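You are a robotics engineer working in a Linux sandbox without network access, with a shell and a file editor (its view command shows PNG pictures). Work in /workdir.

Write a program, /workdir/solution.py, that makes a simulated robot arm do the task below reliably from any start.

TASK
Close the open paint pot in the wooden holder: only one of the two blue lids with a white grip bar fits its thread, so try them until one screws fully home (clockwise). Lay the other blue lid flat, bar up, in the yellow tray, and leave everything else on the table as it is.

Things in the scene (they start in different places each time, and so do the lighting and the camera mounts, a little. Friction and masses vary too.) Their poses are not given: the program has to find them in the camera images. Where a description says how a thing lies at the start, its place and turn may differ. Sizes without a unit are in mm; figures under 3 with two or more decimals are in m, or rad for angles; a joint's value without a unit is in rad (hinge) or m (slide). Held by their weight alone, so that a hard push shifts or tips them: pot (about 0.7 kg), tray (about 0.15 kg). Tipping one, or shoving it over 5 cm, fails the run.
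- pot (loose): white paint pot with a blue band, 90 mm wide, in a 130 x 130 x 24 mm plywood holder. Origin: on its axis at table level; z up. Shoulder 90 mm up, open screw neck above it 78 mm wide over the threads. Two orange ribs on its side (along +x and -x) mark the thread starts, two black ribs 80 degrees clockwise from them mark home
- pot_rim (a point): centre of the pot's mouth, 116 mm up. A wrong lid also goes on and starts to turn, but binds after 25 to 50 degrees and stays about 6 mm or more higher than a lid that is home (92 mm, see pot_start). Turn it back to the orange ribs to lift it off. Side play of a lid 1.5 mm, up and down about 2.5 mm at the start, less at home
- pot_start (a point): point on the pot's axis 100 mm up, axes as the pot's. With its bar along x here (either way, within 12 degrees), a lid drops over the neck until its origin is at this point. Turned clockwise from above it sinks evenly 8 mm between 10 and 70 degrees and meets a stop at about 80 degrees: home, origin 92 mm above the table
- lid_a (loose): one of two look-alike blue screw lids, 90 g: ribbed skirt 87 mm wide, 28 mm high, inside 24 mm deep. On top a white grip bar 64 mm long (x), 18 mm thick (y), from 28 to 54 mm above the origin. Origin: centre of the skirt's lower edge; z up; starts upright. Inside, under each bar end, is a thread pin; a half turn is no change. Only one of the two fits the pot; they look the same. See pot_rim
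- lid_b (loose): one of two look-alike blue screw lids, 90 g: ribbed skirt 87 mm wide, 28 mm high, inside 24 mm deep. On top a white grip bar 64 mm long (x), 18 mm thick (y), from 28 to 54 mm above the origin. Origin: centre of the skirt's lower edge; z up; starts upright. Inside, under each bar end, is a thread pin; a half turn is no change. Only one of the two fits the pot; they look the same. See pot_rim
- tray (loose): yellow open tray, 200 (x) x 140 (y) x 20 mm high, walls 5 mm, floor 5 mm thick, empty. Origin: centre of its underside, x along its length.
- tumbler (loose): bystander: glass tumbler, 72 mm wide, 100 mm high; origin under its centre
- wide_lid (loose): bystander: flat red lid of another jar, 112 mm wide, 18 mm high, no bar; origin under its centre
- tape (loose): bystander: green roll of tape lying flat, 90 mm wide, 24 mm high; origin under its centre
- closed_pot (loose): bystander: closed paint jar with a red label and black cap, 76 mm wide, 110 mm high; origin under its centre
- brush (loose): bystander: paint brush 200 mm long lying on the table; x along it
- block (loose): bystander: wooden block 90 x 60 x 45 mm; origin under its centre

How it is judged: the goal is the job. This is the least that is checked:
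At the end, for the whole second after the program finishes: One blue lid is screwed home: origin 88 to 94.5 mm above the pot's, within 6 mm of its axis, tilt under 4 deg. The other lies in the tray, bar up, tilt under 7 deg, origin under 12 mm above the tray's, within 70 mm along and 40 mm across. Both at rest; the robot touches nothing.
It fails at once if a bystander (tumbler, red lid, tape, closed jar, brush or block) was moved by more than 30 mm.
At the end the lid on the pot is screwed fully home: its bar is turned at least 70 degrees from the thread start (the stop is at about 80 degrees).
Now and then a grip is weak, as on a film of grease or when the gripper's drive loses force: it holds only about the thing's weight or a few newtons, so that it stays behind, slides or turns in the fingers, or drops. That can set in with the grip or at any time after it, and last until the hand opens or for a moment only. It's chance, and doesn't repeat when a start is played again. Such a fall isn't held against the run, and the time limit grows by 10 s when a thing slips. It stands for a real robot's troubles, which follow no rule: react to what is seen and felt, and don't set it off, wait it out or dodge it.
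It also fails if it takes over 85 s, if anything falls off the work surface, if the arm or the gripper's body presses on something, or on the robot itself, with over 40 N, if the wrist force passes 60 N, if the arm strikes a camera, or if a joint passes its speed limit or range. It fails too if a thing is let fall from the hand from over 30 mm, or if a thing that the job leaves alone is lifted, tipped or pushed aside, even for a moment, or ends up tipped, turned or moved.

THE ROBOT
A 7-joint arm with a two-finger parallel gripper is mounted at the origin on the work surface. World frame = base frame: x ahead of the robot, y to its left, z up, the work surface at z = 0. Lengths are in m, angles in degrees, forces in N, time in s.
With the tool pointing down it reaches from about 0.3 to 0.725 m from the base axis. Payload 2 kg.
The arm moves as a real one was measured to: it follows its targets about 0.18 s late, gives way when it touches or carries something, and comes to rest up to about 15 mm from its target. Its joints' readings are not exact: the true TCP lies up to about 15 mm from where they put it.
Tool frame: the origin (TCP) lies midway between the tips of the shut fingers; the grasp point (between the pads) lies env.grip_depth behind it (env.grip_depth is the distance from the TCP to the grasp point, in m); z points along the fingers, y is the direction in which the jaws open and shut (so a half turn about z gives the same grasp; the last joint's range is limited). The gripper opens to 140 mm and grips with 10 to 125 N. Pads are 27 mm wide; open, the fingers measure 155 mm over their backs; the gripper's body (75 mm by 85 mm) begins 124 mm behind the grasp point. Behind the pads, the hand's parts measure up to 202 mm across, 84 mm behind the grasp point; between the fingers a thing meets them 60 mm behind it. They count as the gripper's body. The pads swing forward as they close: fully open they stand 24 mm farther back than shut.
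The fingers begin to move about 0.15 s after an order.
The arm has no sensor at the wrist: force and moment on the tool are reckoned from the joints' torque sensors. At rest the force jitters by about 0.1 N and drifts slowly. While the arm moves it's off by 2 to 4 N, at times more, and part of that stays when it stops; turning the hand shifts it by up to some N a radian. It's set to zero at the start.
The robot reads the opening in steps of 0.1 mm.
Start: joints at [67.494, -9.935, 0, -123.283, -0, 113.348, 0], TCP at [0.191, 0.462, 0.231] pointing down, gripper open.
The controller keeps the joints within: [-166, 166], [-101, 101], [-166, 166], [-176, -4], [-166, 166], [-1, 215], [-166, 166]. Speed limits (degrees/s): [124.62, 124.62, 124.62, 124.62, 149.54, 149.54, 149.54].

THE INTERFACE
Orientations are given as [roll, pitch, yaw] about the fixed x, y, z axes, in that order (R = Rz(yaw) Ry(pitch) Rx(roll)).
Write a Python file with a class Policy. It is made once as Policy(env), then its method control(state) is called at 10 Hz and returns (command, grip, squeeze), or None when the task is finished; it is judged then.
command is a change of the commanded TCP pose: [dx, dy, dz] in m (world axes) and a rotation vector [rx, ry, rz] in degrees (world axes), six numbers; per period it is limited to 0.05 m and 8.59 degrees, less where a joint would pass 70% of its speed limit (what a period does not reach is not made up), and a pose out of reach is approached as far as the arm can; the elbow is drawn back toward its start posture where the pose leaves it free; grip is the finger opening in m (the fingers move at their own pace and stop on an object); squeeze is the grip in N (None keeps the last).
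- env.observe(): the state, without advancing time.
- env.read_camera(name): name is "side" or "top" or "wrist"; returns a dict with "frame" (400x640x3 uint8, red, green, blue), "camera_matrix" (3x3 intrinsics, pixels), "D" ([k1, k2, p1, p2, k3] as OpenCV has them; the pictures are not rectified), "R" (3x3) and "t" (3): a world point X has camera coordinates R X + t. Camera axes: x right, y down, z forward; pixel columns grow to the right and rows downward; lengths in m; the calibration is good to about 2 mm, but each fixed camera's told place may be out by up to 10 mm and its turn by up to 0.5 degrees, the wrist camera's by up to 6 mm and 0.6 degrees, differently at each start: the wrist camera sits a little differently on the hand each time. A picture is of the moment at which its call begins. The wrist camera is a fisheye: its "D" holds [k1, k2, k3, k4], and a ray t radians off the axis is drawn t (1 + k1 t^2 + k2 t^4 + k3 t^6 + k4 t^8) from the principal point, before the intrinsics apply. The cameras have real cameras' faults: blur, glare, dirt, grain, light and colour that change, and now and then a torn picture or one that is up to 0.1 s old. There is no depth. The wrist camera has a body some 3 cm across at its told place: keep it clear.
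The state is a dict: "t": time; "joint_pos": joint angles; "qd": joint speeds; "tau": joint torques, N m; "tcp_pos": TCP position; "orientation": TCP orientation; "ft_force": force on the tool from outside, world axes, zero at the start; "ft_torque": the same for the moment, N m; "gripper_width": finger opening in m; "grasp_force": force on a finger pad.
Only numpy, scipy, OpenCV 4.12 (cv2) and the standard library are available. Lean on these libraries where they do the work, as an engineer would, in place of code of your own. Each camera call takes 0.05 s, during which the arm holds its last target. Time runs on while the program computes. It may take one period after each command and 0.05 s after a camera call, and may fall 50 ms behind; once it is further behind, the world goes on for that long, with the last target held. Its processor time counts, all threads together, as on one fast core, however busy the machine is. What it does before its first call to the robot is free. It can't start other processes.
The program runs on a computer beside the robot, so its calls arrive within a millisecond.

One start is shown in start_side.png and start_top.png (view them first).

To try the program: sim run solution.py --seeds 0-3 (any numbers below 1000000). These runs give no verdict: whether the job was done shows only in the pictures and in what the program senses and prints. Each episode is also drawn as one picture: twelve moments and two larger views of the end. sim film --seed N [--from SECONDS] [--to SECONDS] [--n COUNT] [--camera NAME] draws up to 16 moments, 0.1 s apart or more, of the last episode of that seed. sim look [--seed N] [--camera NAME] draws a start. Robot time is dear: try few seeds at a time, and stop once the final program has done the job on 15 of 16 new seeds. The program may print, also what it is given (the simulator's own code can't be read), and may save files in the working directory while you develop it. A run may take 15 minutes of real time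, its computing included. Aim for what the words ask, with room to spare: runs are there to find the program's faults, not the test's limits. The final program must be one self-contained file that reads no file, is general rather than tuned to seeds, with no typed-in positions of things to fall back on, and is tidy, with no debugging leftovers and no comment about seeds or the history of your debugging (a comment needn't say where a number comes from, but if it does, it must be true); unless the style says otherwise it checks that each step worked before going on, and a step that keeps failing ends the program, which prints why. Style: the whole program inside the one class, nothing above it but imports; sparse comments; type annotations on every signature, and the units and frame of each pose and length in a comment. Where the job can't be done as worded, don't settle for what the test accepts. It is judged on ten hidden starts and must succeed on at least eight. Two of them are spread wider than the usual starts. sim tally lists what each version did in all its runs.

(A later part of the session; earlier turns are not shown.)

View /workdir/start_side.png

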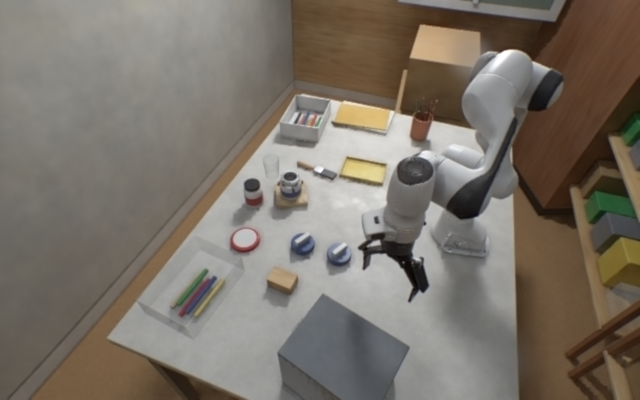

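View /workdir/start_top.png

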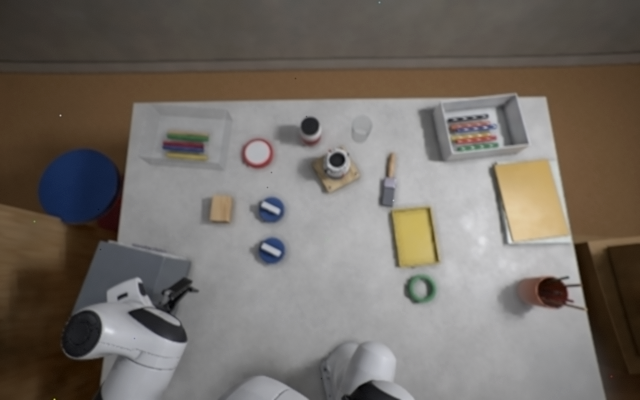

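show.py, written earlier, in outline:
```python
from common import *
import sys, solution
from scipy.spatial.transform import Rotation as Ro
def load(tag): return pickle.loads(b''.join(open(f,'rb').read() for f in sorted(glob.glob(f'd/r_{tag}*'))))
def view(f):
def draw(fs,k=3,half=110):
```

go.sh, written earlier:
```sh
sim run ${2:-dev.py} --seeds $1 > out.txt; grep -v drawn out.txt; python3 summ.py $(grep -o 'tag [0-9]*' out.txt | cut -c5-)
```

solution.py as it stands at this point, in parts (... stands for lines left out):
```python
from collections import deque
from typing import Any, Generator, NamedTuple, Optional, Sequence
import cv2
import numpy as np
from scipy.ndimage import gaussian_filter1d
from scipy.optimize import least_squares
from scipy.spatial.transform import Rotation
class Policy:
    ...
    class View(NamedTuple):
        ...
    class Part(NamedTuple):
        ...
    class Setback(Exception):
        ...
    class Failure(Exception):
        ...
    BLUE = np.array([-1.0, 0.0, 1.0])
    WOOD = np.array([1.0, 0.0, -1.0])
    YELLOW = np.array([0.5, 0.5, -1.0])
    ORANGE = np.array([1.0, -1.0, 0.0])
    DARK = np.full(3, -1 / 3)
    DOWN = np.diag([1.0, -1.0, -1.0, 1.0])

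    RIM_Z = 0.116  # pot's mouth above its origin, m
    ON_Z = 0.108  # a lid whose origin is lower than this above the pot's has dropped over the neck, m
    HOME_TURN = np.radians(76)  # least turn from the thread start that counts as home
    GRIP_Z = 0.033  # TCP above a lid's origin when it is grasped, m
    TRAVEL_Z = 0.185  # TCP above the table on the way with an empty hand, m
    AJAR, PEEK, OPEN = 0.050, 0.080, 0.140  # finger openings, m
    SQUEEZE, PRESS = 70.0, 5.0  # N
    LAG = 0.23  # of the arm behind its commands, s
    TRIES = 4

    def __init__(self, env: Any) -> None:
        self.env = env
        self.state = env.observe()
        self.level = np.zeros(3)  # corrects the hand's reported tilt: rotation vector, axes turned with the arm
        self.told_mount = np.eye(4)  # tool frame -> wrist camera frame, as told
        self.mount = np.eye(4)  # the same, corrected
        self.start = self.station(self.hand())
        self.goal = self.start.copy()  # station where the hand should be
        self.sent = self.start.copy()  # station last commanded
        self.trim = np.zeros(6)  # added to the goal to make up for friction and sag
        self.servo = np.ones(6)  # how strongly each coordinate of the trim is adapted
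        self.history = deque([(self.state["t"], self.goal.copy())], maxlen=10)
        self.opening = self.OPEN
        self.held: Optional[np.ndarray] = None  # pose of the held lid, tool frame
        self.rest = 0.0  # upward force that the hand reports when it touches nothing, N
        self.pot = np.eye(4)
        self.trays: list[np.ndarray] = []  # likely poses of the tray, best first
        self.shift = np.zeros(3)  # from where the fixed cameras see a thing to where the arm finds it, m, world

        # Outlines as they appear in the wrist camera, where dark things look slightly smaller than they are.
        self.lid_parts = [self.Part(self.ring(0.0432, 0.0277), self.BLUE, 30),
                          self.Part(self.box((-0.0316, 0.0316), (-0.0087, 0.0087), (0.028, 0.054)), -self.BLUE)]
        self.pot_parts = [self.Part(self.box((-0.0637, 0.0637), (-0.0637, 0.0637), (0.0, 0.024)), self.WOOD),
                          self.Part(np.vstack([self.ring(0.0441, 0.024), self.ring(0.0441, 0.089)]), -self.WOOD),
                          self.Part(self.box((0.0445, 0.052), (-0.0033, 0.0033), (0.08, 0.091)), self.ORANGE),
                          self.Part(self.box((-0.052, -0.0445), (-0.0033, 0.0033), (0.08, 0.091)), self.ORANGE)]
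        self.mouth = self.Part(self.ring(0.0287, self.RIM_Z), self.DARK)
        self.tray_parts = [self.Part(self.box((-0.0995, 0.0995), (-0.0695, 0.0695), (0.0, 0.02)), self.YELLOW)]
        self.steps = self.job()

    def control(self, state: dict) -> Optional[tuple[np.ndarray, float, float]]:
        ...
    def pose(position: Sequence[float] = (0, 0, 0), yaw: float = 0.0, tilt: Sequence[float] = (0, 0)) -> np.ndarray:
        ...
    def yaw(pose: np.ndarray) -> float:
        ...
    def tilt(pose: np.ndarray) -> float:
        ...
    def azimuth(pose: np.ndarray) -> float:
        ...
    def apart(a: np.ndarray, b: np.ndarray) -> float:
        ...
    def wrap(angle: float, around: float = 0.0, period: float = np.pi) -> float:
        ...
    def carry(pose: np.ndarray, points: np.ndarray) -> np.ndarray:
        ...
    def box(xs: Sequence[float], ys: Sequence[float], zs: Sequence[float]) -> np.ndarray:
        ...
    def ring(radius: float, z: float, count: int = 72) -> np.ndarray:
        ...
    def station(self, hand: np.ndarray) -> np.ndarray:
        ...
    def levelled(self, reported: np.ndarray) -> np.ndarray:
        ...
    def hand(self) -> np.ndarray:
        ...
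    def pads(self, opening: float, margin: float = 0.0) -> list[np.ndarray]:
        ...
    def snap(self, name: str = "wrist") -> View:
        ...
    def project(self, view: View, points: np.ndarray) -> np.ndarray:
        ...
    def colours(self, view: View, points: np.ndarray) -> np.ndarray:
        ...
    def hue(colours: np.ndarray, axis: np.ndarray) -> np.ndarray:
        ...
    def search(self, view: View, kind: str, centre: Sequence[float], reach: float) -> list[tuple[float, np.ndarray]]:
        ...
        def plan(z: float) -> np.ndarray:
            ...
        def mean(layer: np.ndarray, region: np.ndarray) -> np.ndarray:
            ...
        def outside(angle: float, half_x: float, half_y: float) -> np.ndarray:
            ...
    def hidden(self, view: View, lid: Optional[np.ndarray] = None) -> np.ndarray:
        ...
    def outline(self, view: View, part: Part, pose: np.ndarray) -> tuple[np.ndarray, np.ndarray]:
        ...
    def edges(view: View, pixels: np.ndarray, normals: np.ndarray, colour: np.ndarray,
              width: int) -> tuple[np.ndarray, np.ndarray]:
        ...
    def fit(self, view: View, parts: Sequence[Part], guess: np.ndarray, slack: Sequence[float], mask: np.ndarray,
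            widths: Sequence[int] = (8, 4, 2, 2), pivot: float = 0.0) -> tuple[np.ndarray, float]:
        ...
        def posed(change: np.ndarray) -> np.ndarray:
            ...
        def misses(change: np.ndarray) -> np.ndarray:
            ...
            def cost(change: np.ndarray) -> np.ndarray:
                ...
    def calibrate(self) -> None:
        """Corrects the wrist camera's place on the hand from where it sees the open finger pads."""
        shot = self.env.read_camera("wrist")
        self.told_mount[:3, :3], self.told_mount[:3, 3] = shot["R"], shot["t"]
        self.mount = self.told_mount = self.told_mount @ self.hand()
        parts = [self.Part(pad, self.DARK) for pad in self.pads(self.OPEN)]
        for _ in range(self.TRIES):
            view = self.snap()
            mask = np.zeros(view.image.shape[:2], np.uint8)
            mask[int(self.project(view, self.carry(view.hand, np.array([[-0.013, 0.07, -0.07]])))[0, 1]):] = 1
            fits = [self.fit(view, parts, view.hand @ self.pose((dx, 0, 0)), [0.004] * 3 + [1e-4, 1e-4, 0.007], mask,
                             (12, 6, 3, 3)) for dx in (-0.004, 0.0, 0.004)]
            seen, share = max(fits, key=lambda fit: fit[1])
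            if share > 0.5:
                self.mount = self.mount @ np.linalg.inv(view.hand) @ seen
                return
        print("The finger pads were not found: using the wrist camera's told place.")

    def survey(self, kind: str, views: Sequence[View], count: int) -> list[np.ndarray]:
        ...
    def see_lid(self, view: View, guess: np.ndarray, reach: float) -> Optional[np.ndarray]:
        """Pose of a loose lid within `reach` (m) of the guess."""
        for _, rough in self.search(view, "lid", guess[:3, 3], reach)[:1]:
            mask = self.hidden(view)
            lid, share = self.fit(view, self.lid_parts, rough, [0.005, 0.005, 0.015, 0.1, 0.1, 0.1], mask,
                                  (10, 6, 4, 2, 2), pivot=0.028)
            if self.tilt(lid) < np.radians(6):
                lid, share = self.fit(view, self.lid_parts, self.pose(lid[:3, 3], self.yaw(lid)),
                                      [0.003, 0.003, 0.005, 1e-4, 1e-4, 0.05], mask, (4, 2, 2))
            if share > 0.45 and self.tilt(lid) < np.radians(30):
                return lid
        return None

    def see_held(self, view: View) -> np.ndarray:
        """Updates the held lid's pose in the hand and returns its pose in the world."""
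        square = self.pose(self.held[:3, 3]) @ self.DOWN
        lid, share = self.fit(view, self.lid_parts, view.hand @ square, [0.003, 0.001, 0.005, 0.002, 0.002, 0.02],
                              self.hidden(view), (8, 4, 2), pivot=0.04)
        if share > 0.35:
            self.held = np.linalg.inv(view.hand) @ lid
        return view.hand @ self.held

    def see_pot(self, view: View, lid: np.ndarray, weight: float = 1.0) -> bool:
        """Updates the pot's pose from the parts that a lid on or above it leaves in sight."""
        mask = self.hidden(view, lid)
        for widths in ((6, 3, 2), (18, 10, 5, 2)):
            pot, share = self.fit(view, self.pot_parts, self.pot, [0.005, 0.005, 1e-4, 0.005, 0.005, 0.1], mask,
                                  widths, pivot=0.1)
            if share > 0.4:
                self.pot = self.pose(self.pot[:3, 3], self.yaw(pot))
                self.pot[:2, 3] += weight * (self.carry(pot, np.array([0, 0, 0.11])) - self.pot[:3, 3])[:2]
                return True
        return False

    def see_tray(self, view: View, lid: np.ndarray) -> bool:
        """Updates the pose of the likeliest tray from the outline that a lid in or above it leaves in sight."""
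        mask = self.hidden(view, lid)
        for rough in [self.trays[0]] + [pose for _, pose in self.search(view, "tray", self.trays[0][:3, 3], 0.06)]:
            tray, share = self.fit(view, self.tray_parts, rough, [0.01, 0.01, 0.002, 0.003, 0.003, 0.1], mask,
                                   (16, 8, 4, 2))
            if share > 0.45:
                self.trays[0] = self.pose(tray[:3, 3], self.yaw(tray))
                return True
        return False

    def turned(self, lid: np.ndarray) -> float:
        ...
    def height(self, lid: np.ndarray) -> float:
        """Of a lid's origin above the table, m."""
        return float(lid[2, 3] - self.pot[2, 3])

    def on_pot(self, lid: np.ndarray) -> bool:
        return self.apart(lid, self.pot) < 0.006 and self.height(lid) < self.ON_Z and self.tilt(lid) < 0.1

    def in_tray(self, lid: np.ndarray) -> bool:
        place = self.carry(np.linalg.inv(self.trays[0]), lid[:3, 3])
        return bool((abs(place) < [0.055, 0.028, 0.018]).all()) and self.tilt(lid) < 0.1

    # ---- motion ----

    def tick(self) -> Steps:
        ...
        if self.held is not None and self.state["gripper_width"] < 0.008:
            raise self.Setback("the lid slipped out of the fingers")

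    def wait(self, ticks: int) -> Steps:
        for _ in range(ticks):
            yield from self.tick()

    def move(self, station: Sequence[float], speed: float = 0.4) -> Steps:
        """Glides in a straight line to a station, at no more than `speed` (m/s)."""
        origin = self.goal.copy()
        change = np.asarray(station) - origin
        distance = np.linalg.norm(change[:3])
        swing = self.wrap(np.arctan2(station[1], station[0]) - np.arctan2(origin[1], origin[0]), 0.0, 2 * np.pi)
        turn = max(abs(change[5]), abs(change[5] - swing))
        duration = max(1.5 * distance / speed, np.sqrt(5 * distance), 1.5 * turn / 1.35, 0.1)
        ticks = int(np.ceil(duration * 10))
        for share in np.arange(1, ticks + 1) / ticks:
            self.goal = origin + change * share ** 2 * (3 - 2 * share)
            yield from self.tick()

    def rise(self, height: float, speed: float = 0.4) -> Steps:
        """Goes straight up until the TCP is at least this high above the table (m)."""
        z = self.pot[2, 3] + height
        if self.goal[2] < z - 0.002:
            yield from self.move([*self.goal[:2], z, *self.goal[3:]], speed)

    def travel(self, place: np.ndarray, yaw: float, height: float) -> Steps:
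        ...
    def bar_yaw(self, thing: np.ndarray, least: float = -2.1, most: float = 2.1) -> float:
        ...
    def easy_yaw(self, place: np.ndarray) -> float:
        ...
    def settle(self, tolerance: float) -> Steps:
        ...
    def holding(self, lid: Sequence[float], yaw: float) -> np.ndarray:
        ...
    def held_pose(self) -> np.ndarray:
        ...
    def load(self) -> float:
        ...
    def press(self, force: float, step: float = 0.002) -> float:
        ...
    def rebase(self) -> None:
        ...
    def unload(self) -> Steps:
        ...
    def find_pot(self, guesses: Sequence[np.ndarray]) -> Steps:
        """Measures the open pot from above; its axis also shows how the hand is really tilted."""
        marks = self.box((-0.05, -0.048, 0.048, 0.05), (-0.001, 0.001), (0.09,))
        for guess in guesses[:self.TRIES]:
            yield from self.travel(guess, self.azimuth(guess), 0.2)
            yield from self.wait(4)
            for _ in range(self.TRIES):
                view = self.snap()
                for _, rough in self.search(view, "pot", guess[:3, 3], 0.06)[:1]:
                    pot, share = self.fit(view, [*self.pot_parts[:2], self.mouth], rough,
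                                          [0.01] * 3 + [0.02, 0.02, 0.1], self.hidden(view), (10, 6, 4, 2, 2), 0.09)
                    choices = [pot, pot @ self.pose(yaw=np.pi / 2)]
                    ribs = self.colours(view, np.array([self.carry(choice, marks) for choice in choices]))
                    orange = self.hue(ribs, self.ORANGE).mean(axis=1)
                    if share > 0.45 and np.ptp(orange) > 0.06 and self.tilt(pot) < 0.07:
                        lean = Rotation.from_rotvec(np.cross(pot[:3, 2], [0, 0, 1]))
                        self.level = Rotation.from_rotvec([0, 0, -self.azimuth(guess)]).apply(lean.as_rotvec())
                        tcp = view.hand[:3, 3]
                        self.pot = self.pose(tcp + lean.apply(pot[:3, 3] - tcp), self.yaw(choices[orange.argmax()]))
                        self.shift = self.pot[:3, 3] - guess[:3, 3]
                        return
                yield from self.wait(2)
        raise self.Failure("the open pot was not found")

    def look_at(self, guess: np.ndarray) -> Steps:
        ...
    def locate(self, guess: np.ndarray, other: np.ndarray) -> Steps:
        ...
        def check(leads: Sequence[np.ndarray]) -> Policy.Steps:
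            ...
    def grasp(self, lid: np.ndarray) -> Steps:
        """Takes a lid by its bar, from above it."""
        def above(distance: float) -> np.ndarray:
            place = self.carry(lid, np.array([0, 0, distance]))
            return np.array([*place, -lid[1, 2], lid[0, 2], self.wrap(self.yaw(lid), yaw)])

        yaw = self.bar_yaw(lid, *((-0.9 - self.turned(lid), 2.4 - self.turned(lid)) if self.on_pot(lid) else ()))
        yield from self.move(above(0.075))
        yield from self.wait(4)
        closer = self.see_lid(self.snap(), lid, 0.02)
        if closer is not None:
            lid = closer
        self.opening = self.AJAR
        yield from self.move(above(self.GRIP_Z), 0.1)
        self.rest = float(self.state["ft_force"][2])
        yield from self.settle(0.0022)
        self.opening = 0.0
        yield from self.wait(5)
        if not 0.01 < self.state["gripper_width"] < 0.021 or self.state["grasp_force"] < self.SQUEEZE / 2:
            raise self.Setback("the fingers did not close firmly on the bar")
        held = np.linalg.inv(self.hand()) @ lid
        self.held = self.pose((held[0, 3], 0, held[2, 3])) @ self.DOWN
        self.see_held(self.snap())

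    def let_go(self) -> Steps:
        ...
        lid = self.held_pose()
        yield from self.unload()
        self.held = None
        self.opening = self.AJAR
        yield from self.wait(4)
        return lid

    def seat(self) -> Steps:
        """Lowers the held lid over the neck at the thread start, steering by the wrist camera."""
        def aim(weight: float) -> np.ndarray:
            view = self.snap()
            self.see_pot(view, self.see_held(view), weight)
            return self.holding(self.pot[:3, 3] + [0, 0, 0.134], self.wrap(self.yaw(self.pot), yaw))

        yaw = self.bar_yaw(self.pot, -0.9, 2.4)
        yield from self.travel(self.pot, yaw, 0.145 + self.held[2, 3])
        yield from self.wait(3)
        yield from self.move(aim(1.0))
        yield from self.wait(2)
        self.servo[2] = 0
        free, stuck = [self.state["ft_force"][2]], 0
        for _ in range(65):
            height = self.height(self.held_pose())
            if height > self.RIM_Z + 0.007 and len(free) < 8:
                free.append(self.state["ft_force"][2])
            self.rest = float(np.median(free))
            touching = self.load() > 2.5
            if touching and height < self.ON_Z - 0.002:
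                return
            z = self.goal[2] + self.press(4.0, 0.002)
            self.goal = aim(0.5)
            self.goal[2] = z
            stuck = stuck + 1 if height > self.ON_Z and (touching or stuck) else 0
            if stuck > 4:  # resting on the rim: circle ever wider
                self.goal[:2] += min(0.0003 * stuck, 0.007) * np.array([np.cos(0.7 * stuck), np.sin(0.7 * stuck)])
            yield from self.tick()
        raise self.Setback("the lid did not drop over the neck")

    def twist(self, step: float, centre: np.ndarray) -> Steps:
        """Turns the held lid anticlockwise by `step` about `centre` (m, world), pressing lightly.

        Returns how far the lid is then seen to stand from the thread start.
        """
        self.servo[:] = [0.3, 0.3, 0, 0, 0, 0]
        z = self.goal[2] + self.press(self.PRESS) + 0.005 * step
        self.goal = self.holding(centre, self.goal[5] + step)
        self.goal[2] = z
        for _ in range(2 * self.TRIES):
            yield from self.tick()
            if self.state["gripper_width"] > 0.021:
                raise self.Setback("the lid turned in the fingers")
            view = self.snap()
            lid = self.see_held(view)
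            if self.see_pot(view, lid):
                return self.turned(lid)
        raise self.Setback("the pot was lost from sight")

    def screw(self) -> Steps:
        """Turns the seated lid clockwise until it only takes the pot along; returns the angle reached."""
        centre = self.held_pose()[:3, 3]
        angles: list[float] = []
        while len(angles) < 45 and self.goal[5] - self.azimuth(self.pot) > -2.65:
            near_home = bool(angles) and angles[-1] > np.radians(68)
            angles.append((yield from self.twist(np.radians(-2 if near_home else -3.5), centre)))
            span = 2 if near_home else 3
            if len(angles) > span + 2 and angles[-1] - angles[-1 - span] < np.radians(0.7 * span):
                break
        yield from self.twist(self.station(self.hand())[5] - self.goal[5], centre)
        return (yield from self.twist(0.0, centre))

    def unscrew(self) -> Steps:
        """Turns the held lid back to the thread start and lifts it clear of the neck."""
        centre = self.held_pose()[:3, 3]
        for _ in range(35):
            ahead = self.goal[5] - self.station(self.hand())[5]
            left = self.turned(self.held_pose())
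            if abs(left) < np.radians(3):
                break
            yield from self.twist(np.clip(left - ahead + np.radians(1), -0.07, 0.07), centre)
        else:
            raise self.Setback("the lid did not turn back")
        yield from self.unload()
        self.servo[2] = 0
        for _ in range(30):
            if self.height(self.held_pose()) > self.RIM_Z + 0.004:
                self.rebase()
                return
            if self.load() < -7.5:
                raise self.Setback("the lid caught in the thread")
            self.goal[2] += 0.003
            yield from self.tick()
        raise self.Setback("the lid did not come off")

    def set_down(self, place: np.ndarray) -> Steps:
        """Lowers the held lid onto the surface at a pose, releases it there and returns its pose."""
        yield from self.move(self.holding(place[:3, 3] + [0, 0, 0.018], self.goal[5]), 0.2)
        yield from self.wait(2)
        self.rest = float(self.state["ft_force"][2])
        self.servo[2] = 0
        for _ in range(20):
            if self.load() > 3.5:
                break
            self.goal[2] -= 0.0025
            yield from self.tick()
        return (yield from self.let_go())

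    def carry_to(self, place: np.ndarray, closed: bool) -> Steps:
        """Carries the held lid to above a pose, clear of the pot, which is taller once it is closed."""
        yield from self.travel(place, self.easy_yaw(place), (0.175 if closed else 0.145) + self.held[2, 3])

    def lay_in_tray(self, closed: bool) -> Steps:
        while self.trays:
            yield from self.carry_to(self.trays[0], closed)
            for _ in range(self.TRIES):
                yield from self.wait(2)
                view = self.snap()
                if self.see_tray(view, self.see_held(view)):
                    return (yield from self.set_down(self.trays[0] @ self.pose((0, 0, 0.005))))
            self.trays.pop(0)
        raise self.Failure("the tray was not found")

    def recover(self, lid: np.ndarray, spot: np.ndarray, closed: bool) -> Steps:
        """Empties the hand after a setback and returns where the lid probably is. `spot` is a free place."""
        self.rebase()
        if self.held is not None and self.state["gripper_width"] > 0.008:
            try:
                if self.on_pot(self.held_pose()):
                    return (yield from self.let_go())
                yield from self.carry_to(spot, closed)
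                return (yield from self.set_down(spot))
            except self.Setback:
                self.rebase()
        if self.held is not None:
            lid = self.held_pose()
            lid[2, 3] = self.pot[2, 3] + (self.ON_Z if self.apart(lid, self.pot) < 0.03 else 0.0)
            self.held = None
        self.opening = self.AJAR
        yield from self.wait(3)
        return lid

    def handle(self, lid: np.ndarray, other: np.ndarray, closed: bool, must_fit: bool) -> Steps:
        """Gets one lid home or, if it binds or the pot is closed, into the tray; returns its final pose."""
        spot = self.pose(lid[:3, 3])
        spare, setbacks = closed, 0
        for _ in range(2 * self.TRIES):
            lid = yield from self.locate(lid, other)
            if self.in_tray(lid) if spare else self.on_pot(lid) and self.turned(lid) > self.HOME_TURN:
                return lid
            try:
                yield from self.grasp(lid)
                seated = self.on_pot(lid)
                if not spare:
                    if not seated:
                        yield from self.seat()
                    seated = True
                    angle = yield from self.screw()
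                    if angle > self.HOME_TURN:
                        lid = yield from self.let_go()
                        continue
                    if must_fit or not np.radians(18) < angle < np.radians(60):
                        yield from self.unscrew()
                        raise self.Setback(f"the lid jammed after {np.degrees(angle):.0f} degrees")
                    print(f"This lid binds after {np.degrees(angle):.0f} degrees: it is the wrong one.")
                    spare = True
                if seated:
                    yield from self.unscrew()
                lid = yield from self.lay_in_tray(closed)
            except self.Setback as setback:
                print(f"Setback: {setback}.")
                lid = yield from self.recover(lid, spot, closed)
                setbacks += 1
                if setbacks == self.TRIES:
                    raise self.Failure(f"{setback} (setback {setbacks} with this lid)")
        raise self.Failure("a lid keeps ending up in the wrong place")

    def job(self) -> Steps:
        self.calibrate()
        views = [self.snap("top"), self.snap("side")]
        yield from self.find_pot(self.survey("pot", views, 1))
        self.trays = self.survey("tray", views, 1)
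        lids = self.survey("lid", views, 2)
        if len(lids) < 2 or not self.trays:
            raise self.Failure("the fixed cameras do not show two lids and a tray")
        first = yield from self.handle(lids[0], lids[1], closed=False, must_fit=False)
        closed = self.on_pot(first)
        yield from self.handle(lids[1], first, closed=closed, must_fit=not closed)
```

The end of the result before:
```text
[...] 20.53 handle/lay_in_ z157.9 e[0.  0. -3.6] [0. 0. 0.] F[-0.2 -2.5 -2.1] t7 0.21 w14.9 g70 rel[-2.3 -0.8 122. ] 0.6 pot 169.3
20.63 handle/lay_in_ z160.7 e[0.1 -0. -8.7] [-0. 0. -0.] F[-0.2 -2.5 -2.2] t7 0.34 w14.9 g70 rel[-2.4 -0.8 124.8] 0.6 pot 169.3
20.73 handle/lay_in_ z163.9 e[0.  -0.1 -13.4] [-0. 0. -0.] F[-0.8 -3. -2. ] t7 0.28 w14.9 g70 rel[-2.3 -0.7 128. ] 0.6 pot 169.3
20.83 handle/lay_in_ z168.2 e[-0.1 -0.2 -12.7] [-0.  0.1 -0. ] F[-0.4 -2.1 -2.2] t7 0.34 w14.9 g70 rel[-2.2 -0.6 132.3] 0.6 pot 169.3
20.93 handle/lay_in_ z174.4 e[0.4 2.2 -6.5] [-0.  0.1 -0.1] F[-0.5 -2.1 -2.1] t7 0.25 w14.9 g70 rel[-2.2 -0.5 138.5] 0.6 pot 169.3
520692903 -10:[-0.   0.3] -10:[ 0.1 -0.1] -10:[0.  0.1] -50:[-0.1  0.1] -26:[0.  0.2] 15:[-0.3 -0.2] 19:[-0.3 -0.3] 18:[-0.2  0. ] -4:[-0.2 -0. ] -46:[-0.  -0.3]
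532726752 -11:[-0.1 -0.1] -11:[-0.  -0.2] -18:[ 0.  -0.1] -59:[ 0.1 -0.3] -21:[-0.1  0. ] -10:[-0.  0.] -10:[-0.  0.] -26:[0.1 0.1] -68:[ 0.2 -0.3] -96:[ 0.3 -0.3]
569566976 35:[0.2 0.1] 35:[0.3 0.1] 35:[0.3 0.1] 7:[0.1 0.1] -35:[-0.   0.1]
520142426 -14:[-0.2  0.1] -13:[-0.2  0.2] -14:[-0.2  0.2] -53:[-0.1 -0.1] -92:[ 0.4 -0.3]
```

```bash
cd /workdir; python3 - <<'E'
s=open('solution.py').read()
def rep(a,b):
    global s
    assert s.count(a)==1,a
    s=s.replace(a,b)
rep("(-0.0637, 0.0637), (-0.0637, 0.0637)","(-0.0639, 0.0639), (-0.0639, 0.0639)")
rep("self.ring(0.0441, 0.024), self.ring(0.0441, 0.089)","self.ring(0.0442, 0.024), self.ring(0.0442, 0.089)")
rep("0.0287","0.0288")
rep("SQUEEZE, PRESS = 70.0, 5.0  # N","SQUEEZE, PRESS, PULL = 70.0, 5.0, -4.0  # N")
rep('''centre: np.ndarray) -> Steps:
        """Turns the held lid anticlockwise by `step` about `centre` (m, world), pressing lightly.
''','''centre: np.ndarray, force: float = PRESS) -> Steps:
        """Turns the held lid anticlockwise by `step` about `centre` (m, world), pressing down with `force`.
''')
rep("[0.3, 0.3, 0, 0, 0, 0]","[0.5, 0.5, 0, 0, 0, 0]")
rep("self.press(self.PRESS) + 0.005 * step","self.press(force, 0.004) + 0.005 * step")
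rep('''        centre = self.held_pose()[:3, 3]
        angles''','''        centre = self.pot[:3, 3].copy()
        angles''')
rep('''        centre = self.held_pose()[:3, 3]
        for _ in range(35):
            ahead = self.goal[5] - self.station(self.hand())[5]
            left = self.turned(self.held_pose())
            if abs(left) < np.radians(3):
                break
            yield from self.twist(np.clip(left - ahead + np.radians(1), -0.07, 0.07), centre)
        else:
            raise self.Setback("the lid did not turn back")
        yield from self.unload()
        self.servo[2] = 0
''','''        centre = self.pot[:3, 3].copy()
        force, angles = self.PULL, []  # pulling keeps the pins from catching on the thread's lower flank
        for _ in range(35):
            angles.append(self.turned(self.held_pose()))
            if abs(angles[-1]) < np.radians(4):
                break
            if len(angles) > 5 and angles[-4] - angles[-1] < np.radians(2):  # the pot turns along: hold it down
                force, angles = self.PRESS + self.PULL - force, angles[-1:]
            ahead = self.goal[5] - self.station(self.hand())[5]
            yield from self.twist(np.clip(angles[-1] - ahead + np.radians(1), -0.07, 0.06), centre, force)
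        else:
            raise self.Setback("the lid did not turn back")
        self.goal[5] = self.wrap(self.yaw(self.pot), self.goal[5])
''')
open('solution.py','w').write(s)
E
cat > low.py <<'E'
from show import *
A=[]
for tag in sys.argv[1:]:
    log,fits=load(tag)
    for who in ('see_pot','see_held','see_lid'):
        fs=[f for f in fits if f['who']==who]
        if fs: A.append(min(fs,key=lambda f:f['share']))
A.sort(key=lambda f:f['share']); save(grid([draw([f],2,130) for f in A[:9]],3))
E
python3 low.py $(grep -o 'tag [0-9]*' out.txt | cut -c5-); cp m.png m2.png; bash go.sh 6-6;  bash go.sh 10-13
```

View /workdir/m2.png

```text
seed 6: ran (46.46 s, 0.96 s of it while the program computed)
  peaks (forces smoothed over 0.04 s; joint_speed as a share of its limit): {'wrist_N': 6.41, 'joint_speed': 0.34}
  printed:
    tag 506178361
    This lid binds after 35 degrees: it is the wrong one.
    Done: one lid is screwed home and the other lies in the tray.
1 run
== 506178361 level [1.7  0.89 0.  ]
0.0 find_pot | 3.2 look_at | 5.1 grasp | 7.9 seat | 14.5 screw rel[ 0.1 -1.6 98.3] -0 pot170 | 17.0 unscrew rel[-1.3 0.9 97. ] 35 pot156 | 19.5 lay_in_tray rel[ 3.8 -1.6 122. ] 1 pot156 | 21.2 lay_in_tray/set_down | 23.8 lay_in_tray/set_down/let_go | 24.4 look_at | 28.4 grasp | 31.7 seat | 38.9 screw rel[ 0.4 -0.5 99.9] 0 pot155 | 43.3 let_go rel[-0.6 2.7 91.4] 81 pot151 | 44.0 look_at | 44.9 
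   {'calibrate': '1.00/1.00', 'find_pot': '0.65/0.65', 'see_lid': '0.62/0.67', 'see_held': '0.38/0.54', 'see_pot': '0.40/0.59', 'see_tray': '0.91/0.92'}
seed 10: ran (44.85 s, 0.8 s of it while the program computed)
  peaks (forces smoothed over 0.04 s; joint_speed as a share of its limit): {'wrist_N': 7.51, 'joint_speed': 0.3}
  printed:
    tag 837021755
    This lid binds after 35 degrees: it is the wrong one.
    Done: one lid is screwed home and the other lies in the tray.
seed 11: ran (43.46 s, 1.06 s of it while the program computed)
  peaks (forces smoothed over 0.04 s; joint_speed as a share of its limit): {'wrist_N': 7.83, 'joint_speed': 0.43}
  printed:
    tag 703111685
    Setback: the lid slipped out of the fingers.
    Done: one lid is screwed home and the other lies in the tray.
seed 12: ran (36.84 s, 0.79 s of it while the program computed)
  peaks (forces smoothed over 0.04 s; joint_speed as a share of its limit): {'wrist_N': 8.55, 'joint_speed': 0.46}
  printed:
    tag 817416813
    Done: one lid is screwed home and the other lies in the tray.
seed 13: ran (35.15 s, 0.9 s of it while the program computed)
  peaks (forces smoothed over 0.04 s; joint_speed as a share of its limit): {'wrist_N': 7.51, 'joint_speed': 0.34}
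  printed:
    tag 692445389
    Done: one lid is screwed home and the other lies in the tray.
4 run
== 837021755 level [1.7  1.21 0.  ]
0.0 find_pot | 2.7 look_at | 4.5 grasp | 7.3 seat | 13.9 screw rel[ 0.3  0.2 101.2] 0 pot1 | 16.4 unscrew rel[ 2.8 -1. 98.6] 35 pot-14 | 18.9 lay_in_tray rel[ -5.5 -0.1 122.4] 2 pot-13 | 21.1 lay_in_tray/set_down | 23.8 lay_in_tray/set_down/let_go | 24.4 look_at | 27.7 grasp | 31.0 seat | 37.3 screw rel[ -0.4  1.1 101.5] 1 pot-14 | 41.7 let_go rel[ 1.2 -0.8 95.6] 80 pot-19 | 42.4 look_at | 43.3 
   {'calibrate': '1.00/1.00', 'find_pot': '0.70/0.70', 'see_lid': '0.71/0.86', 'see_held': '0.47/0.70', 'see_pot': '0.48/0.69', 'see_tray': '0.92/0.95'}
== 703111685 level [0.83 1.29 0.  ]
0.0 find_pot | 3.2 look_at | 5.3 grasp | 8.9 seat | 15.7 screw rel[-1.1 1.6 98.7] 0 pot154 | 20.3 let_go rel[ 0.6 0.5 92.1] 80 pot147 | 21.0 look_at | 24.5 grasp | 27.5 lay_in_tray | 28.8 recover | 29.1 look_at | 29.7 grasp | 32.8 lay_in_tray | 37.4 lay_in_tray/set_down | 40.1 lay_in_tray/set_down/let_go | 40.7 look_at | 41.9 
   {'calibrate': '0.00/1.00', 'find_pot': '0.67/0.67', 'see_lid': '0.68/0.82', 'see_held': '0.42/0.69', 'see_pot': '0.55/0.65', 'see_tray': '0.94/0.94'}
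== 817416813 level [1.7  0.99 0.  ]
0.0 find_pot | 3.2 look_at | 5.2 grasp | 8.0 seat | 15.0 screw rel[ 0.4 -1.3 102.4] 1 pot165 | 19.4 let_go rel[-0.7 2.8 92.7] 81 pot159 | 20.1 look_at | 23.0 grasp | 26.3 lay_in_tray | 30.9 lay_in_tray/set_down | 33.4 lay_in_tray/set_down/let_go | 34.0 look_at | 35.3 
   {'calibrate': '0.93/0.93', 'find_pot': '0.73/0.73', 'see_lid': '0.71/0.84', 'see_held': '0.45/0.64', 'see_pot': '0.59/0.82', 'see_tray': '0.98/0.98'}
== 692445389 level [0.9 1.1 0. ]
0.0 find_pot | 2.7 look_at | 4.3 grasp | 7.3 seat | 13.2 screw rel[-0.9 2.1 98. ] -0 pot172 | 17.8 let_go rel[-0.2 2.2 90.9] 80 pot166 | 18.4 look_at | 21.5 grasp | 25.0 lay_in_tray | 29.1 lay_in_tray/set_down | 31.8 lay_in_tray/set_down/let_go | 32.4 look_at | 33.6 
   {'calibrate': '1.00/1.00', 'find_pot': '0.75/0.75', 'see_lid': '0.75/0.83', 'see_held': '0.47/0.67', 'see_pot': '0.50/0.69', 'see_tray': '0.97/0.97'}
```

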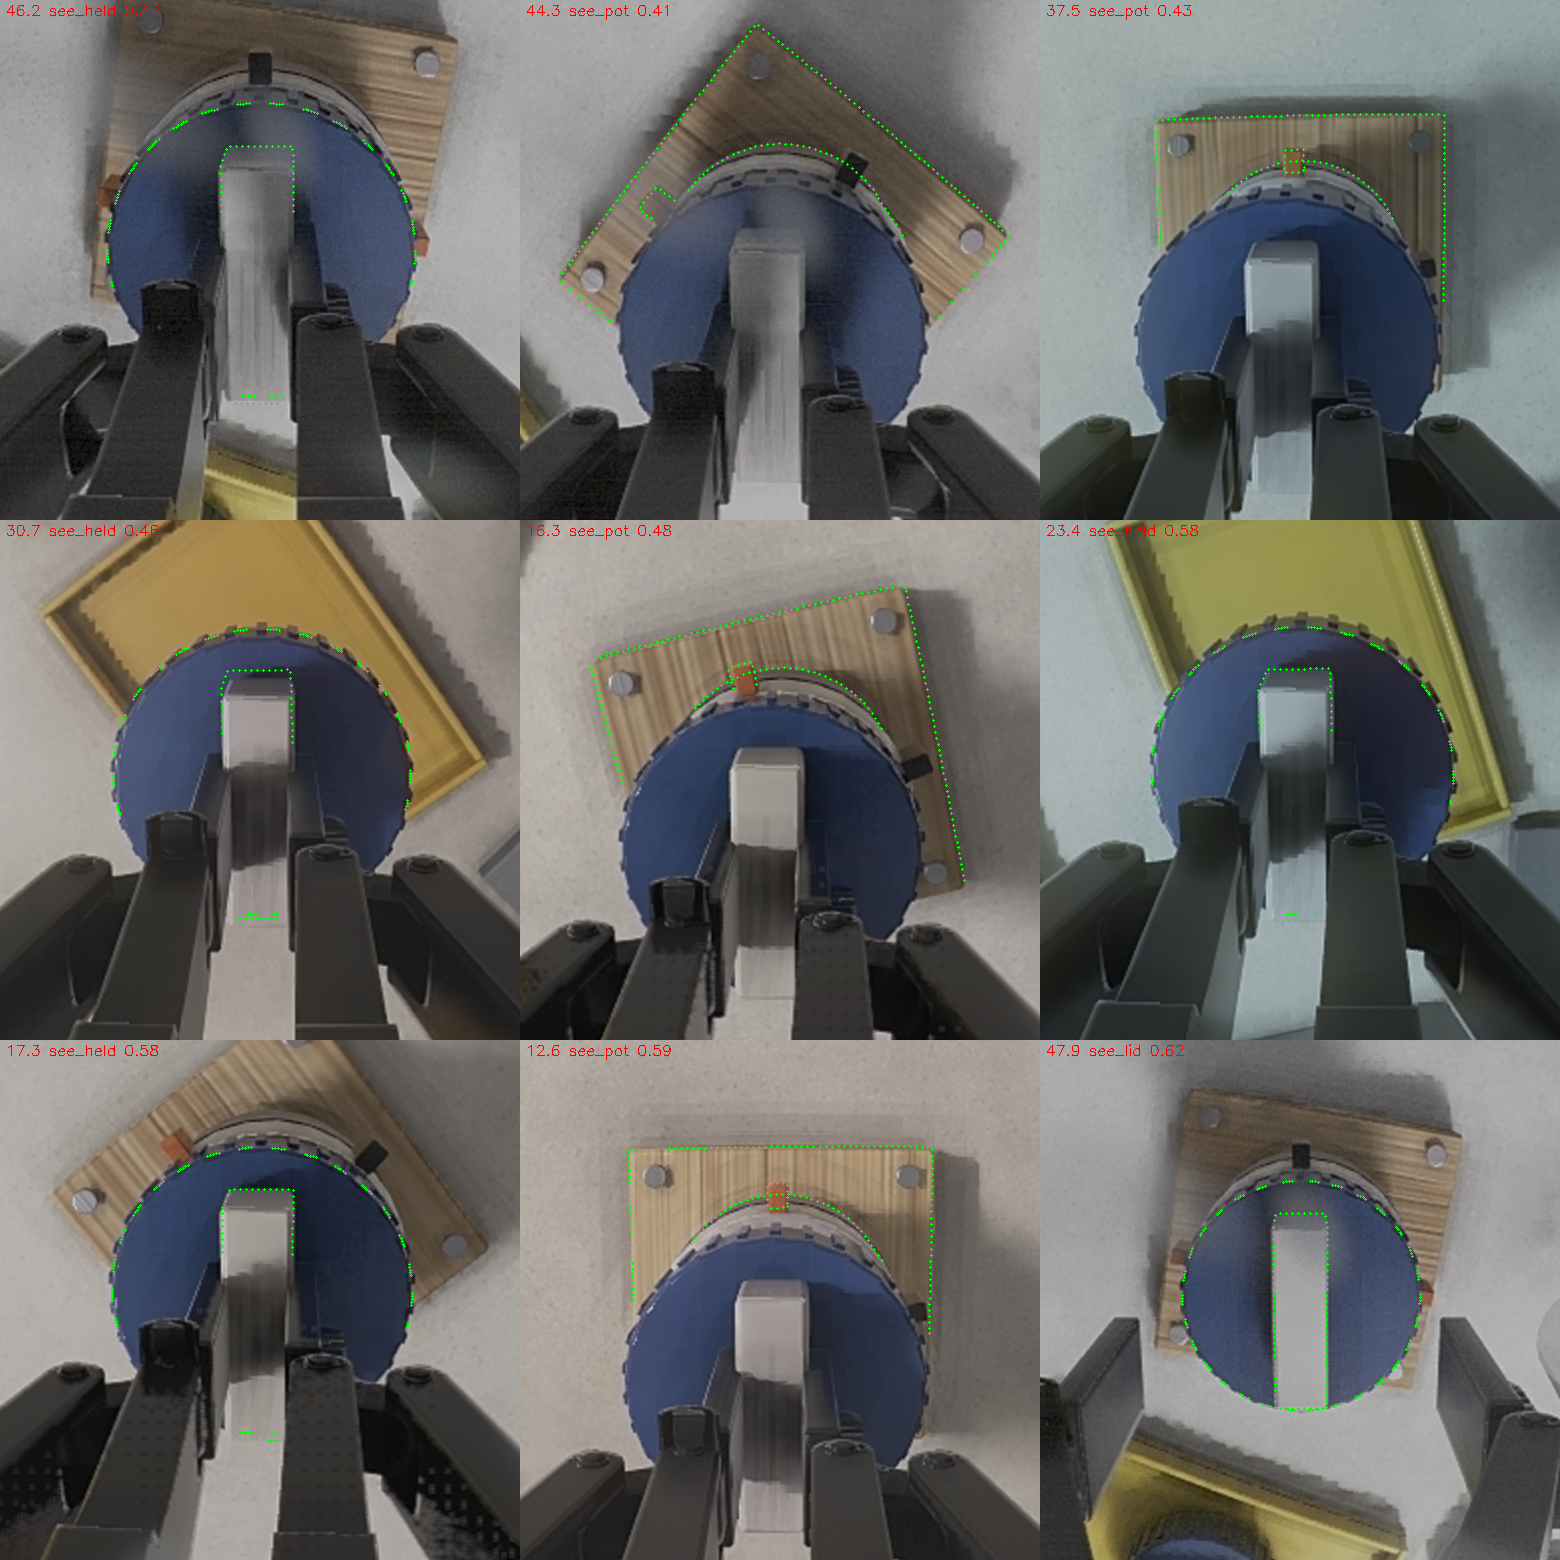

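```bash
cd /workdir; python3 - <<'E'
s=open('solution.py').read()
def rep(a,b):
    global s
    assert s.count(a)==1,a
    s=s.replace(a,b)
def cut(a,b,new):
    global s
    i=s.index(a); j=s.index(b,i) if b else len(s); s=s[:i]+new+s[j:]
cut("        for widths in ((6, 3, 2)","    def see_tray",'''        slack = [0.005, 0.005, 1e-4, 0.005, 0.005, 0.1]
        fits = [self.fit(view, self.pot_parts, self.pot, slack, mask, (6, 3, 2), pivot=0.1)]
        if fits[0][1] < 0.5:
            fits.append(self.fit(view, self.pot_parts, self.pot, slack, mask, (18, 10, 5, 2), pivot=0.1))
        pot, share = max(fits, key=lambda fit: fit[1])
        if share < 0.3:
            return False
        self.pot = self.pose(self.pot[:3, 3], self.yaw(pot))
        self.pot[:2, 3] += weight * (self.carry(pot, np.array([0, 0, 0.11])) - self.pot[:3, 3])[:2]
        return True

''')
rep("if share > 0.35:\n            self.held","if share > 0.3:\n            self.held")
rep("if share > 0.45 and self.tilt(lid)","if share > 0.4 and self.tilt(lid)")
rep("if share > 0.45 and np.ptp","if share > 0.4 and np.ptp")
rep('''    def in_tray(''','''    def is_home(self, lid: np.ndarray) -> bool:
        return self.on_pot(lid) and self.height(lid) < 0.1 and abs(self.turned(lid) - self.HOME_TURN) < np.radians(5)

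    def in_tray(''')
rep("HOME_TURN = np.radians(76)  # least turn from the thread start that counts as home","HOME_TURN = np.radians(80)  # from the thread start to the stop")
rep('''speed: float = 0.4) -> Steps:
        """Glides in a straight line to a station, at no more than `speed` (m/s)."""''','''speed: float = 0.4, limit: float = np.inf) -> Steps:
        """Glides straight to a station at no more than `speed` (m/s), unless pushed up by more than `limit` (N)."""''')
rep('''(3 - 2 * share)
            yield from self.tick()
''','''(3 - 2 * share)
            yield from self.tick()
            if self.load() > limit:
                raise self.Setback("the hand ran into something")
''')
rep('''        yield from self.move(above(self.GRIP_Z), 0.1)
        self.rest = float(self.state["ft_force"][2])
''','''        self.rest = float(self.state["ft_force"][2])
        yield from self.move(above(self.GRIP_Z), 0.08, 12.0)
''')
rep('''        yield from self.travel(self.pot, yaw, 0.145 + self.held[2, 3])
''','''        yield from self.carry_to(self.pot, yaw)
''')
cut("    def carry_to(","    def lay_in_tray","")
rep('''    def seat(self)''','''    def carry_to(self, place: np.ndarray, yaw: float) -> Steps:
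        """Carries the held lid to above a pose, high enough to clear the pot, which is taller once it is closed."""
        clear = 0.175 if self.closed else 0.145
        yield from self.rise(clear + self.held[2, 3], 0.3)
        self.see_held(self.snap())
        yield from self.travel(place, yaw, clear + self.held[2, 3])

    def seat(self)''')
rep('''        self.pot = np.eye(4)
''','''        self.pot = np.eye(4)
        self.closed = False
''')
cut("        angles: list[float] = []","        yield from self.twist(self.station",'''        step, angles = -3.0, []  # degrees
        while len(angles) < 45 and self.goal[5] - self.azimuth(self.pot) > -2.65:
            angles.append(np.degrees((yield from self.twist(np.radians(step), centre))))
            step, span = (-2.0, 2) if angles[-1] > 68 else (-2.5, 3)
            if angles[-1] > 88 or len(angles) > 5 and angles[-1] - angles[-1 - span] < 0.6 * span:
                break
''')
rep('''        self.goal[5] = self.wrap(self.yaw(self.pot), self.goal[5])
''','''        self.goal[5] = self.wrap(self.yaw(self.pot), self.goal[5])
        self.servo[:] = [1, 1, 0, 0, 0, 0]
''')
cut("    def lay_in_tray(","            for _ in range(self.TRIES)",'''    def lay_in_tray(self) -> Steps:
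        while self.trays:
            yield from self.carry_to(self.trays[0], self.easy_yaw(self.trays[0]))
''')
rep("spot: np.ndarray, closed: bool)","spot: np.ndarray)")
rep("self.carry_to(spot, closed)","self.carry_to(spot, self.easy_yaw(spot))")
cut("    def handle(","    def job(",'''    def handle(self, guess: np.ndarray, other: np.ndarray, last: bool) -> Steps:
        """Gets one lid home or, if it binds or the pot is closed, into the tray; returns its final pose."""
        lid = yield from self.locate(guess, other)
        spot = self.pose(lid[:3, 3])
        spare = self.closed
        for _ in range(self.TRIES):
            try:
                yield from self.grasp(lid)
                if self.on_pot(lid):
                    yield from self.unscrew()
                if not spare:
                    yield from self.seat()
                    angle = np.degrees((yield from self.screw()))
                    if not self.is_home(self.held_pose()):
                        spare = not last and 18 < angle < 60
                        yield from self.unscrew()
                        if not spare:
                            raise self.Setback(f"the lid stopped after {angle:.0f} degrees without being home")
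                        print(f"The first lid binds after {angle:.0f} degrees: it is the wrong one.")
                lid = yield from self.lay_in_tray() if spare else self.let_go()
                trouble = "the released lid is not where it should be"
            except self.Setback as setback:
                trouble = str(setback)
                lid = yield from self.recover(lid, spot)
            lid = yield from self.locate(lid, other)
            if self.in_tray(lid) if spare else self.is_home(lid):
                self.closed = self.closed or not spare
                return lid
            print(f"Setback: {trouble}.")
        raise self.Failure(f"{self.TRIES} tries with one lid failed")

''')
cut("        first = yield from",None,'''        first = yield from self.handle(lids[0], lids[1], last=False)
        yield from self.handle(lids[1], first, last=True)
''')
open('solution.py','w').write(s)
E
cat > fA.py <<'E'
# faults: wrong first guess; aim bias on first seat; release in mid-turn
exec(open('/workdir/dev.py').read()); Base=Policy
class Policy(Base):
    n=0; done=False
    def handle(s,g,o,last):
        if not last: g=s.pose((-.09,-.07,0))@g
        return (yield from super().handle(g,o,last))
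    def holding(s,lid,yaw):
        r=super().holding(lid,yaw)
        if sys._getframe(1).f_code.co_name=='aim' and not s.done: r[:2]+=[.002,.003]
        return r
    def twist(s,*a):
        s.n+=1
        if s.n==10 and not s.done:
            s.done=True; s.opening=.03; yield from s.wait(2)
        return (yield from super().twist(*a))
E
cat > fB.py <<'E'
# fault: lid left perched off-centre on the neck
exec(open('/workdir/dev.py').read()); Base=Policy
class Policy(Base):
    done=False
    def seat(s):
        if s.done: return (yield from super().seat())
        s.done=True; yaw=s.bar_yaw(s.pot,-.9,2.4)-.5
        yield from s.carry_to(s.pot,yaw); yield from s.wait(5)
        yield from s.move(s.holding(s.pot[:3,3]+[.006,.005,.124],yaw)); yield from s.wait(8)
        s.opening=.04; yield from s.wait(4); raise s.Setback('injected')
    def recover(s,lid,spot):
        s.state=dict(s.state,gripper_width=0.) if s.opening>0 else s.state
        return (yield from super().recover(lid,spot))
E
bash go.sh 14-15 fA.py; bash go.sh 16-17 fB.py
```

```text
seed 14: ran (67.8 s, 1.45 s of it while the program computed)
  peaks (forces smoothed over 0.04 s; joint_speed as a share of its limit): {'wrist_N': 6.77, 'joint_speed': 0.51}
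  printed:
    tag 795366580
    Setback: the lid turned in the fingers.
    The first lid binds after 34 degrees: it is the wrong one.
    Done: one lid is screwed home and the other lies in the tray.
seed 15: ran (77.43 s, 1.18 s of it while the program computed)
  peaks (forces smoothed over 0.04 s; joint_speed as a share of its limit): {'wrist_N': 8.87, 'joint_speed': 0.41}
  printed:
    tag 133002058
    Setback: the lid turned in the fingers.
    Setback: the lid did not drop over the neck.
    Done: one lid is screwed home and the other lies in the tray.
2 run
== 795366580 level [1.63 1.19 0.  ]
0.0 find_pot | 3.2 look_at | 6.0  | 7.1 look_at | 8.4 grasp | 11.5 seat | 20.9 screw rel[ 1.8 -0.2 98.7] 1 pot40 | 22.6 recover/let_go rel[ 0.3 -2. 93.8] 22 pot39 | 23.2 look_at | 24.1 grasp | 26.6 unscrew rel[ 1.5 -0.5 97.2] 24 pot40 | 28.7 seat rel[ -1.7  0.7 122.7] -0 pot40 | 34.6 screw rel[-0.1 -0.1 98.3] 0 pot39 | 37.5 unscrew rel[ 0.1 -2. 98.4] 34 pot30 | 39.9 lay_in_tray rel[ -2.5  1.7 120.8] 2 pot30 | 41.8 lay_in_tray/set_down | 44.5 lay_in_tray/set_down/let_go | 45.1 look_at | 48.6 grasp | 51.6 seat | 58.9 screw rel[ 0.9  1. 101. ] 1 pot30 | 64.6 let_go rel[ 0.1 -2.8 93.1] 81 pot26 | 65.2 look_at | 66.1 
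   {'calibrate': '1.00/1.00', 'find_pot': '0.70/0.70', 'see_lid': '0.00/0.79', 'see_held': '0.49/0.67', 'see_pot': '0.56/0.75', 'see_tray': '0.94/0.94'}
== 133002058 level [1.99 1.53 0.  ]
0.0 find_pot | 3.2 look_at | 5.9  | 7.0 look_at | 8.2 grasp | 11.2 seat | 21.0 screw rel[ 0.8 -0.7 97.9] -0 pot155 | 22.6 recover/let_go rel[-0.8 -0.3 93.3] 22 pot154 | 23.2 look_at | 24.1 grasp | 26.8 seat rel[-0.3 2.3 96.3] 27 pot154 | 38.7 recover rel[ 1.3  3.3 186.3] 2 pot173 | 40.8 recover/set_down | 43.2 recover/set_down/let_go | 43.8 look_at | 45.0 grasp | 48.3 seat | 56.0 screw rel[-1.2 -0.5 97. ] -0 pot173 | 61.7 let_go rel[-0.5 2.9 90.9] 82 pot169 | 62.3 look_at | 64.7 grasp | 67.6 lay_in_tray | 71.2 lay_in_tray/set_down | 73.7 lay_in_tray/set_down/let_go | 74.3 look_at | 75.6 
   {'calibrate': '1.00/1.00', 'find_pot': '0.62/0.62', 'see_lid': '0.00/0.76', 'see_held': '0.44/0.64', 'see_pot': '0.09/0.73', 'see_tray': '0.97/0.97'}
seed 16: ran (37.75 s, 0.85 s of it while the program computed)
  peaks (forces smoothed over 0.04 s; joint_speed as a share of its limit): {'wrist_N': 21.5, 'joint_speed': 0.58}
  printed:
    tag 902221351
    Setback: injected.
    Setback: the fingers did not close firmly on the bar.
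    Setback: the fingers did not close firmly on the bar.
    Setback: the fingers did not close firmly on the bar.
    Stopped: 4 tries with one lid failed
seed 17: ran (86.58 s, 1.27 s of it while the program computed)
  peaks (forces smoothed over 0.04 s; joint_speed as a share of its limit): {'wrist_N': 7.27, 'joint_speed': 0.64}
  printed:
    tag 688729730
    Setback: injected.
    Setback: the lid stopped after 76 degrees without being home.
    The first lid binds after 36 degrees: it is the wrong one.
    Done: one lid is screwed home and the other lies in the tray.
2 run
== 902221351 level [1.32 1.31 0.  ]
0.0 find_pot | 3.2 look_at | 5.3 grasp | 8.2 seat | 12.8 recover/recover | 13.2 look_at | 13.9 grasp | 17.4 recover/recover | 17.8 look_at | 19.4  | 20.3 look_at | 21.7 grasp | 27.2 recover/recover | 27.5 look_at | 28.7 grasp | 33.6 recover/recover | 33.9 look_at | 36.4 
   {'calibrate': '0.00/1.00', 'find_pot': '0.72/0.72', 'see_lid': '0.33/0.51', 'see_held': '0.58/0.62', 'see_pot': '0.88/0.88'}
== 688729730 level [1.4  1.02 0.  ]
0.0 find_pot | 3.1 look_at | 6.0 grasp | 8.9 seat | 14.2 recover/recover | 14.5 look_at | 15.4 grasp | 19.0 seat/seat rel[ 6.1  1.4 102.9] 22 pot-2 | 24.7 screw rel[ 1.1 -0.2 105.9] -0 pot-1 | 30.4 unscrew rel[ 0.2 -5.5 102.6] 76 pot-9 | 34.1 recover/recover rel[ 3.4 -6.4 128.7] 2 pot-2 | 36.6 recover/recover/set_down | 38.9 recover/recover/set_down/let_go | 39.5 look_at | 40.7 grasp | 43.9 seat/seat | 51.6 screw rel[ 0.6 -2.3 97.2] -0 pot-3 | 54.7 unscrew rel[ 1.5 -2.1 96.5] 36 pot-13 | 57.2 lay_in_tray rel[ -3.5  0.9 121.1] 2 pot-13 | 59.4 lay_in_tray/set_down | 62.1 lay_in_tray/set_down/let_go | 62.7 look_at | 66.7 grasp | 70.1 seat/seat | 77.3 screw rel[ 1.1 0.4 98.2] -1 pot-13 | 83.1 let_go rel[-0.2 -1.5 91.2] 81 pot-19 | 83.9 look_at | 84.8 
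   {'calibrate': '1.00/1.00', 'find_pot': '0.69/0.69', 'see_lid': '0.40/0.83', 'see_held': '0.35/0.50', 'see_pot': '0.47/0.60', 'see_tray': '0.93/0.94'}
```

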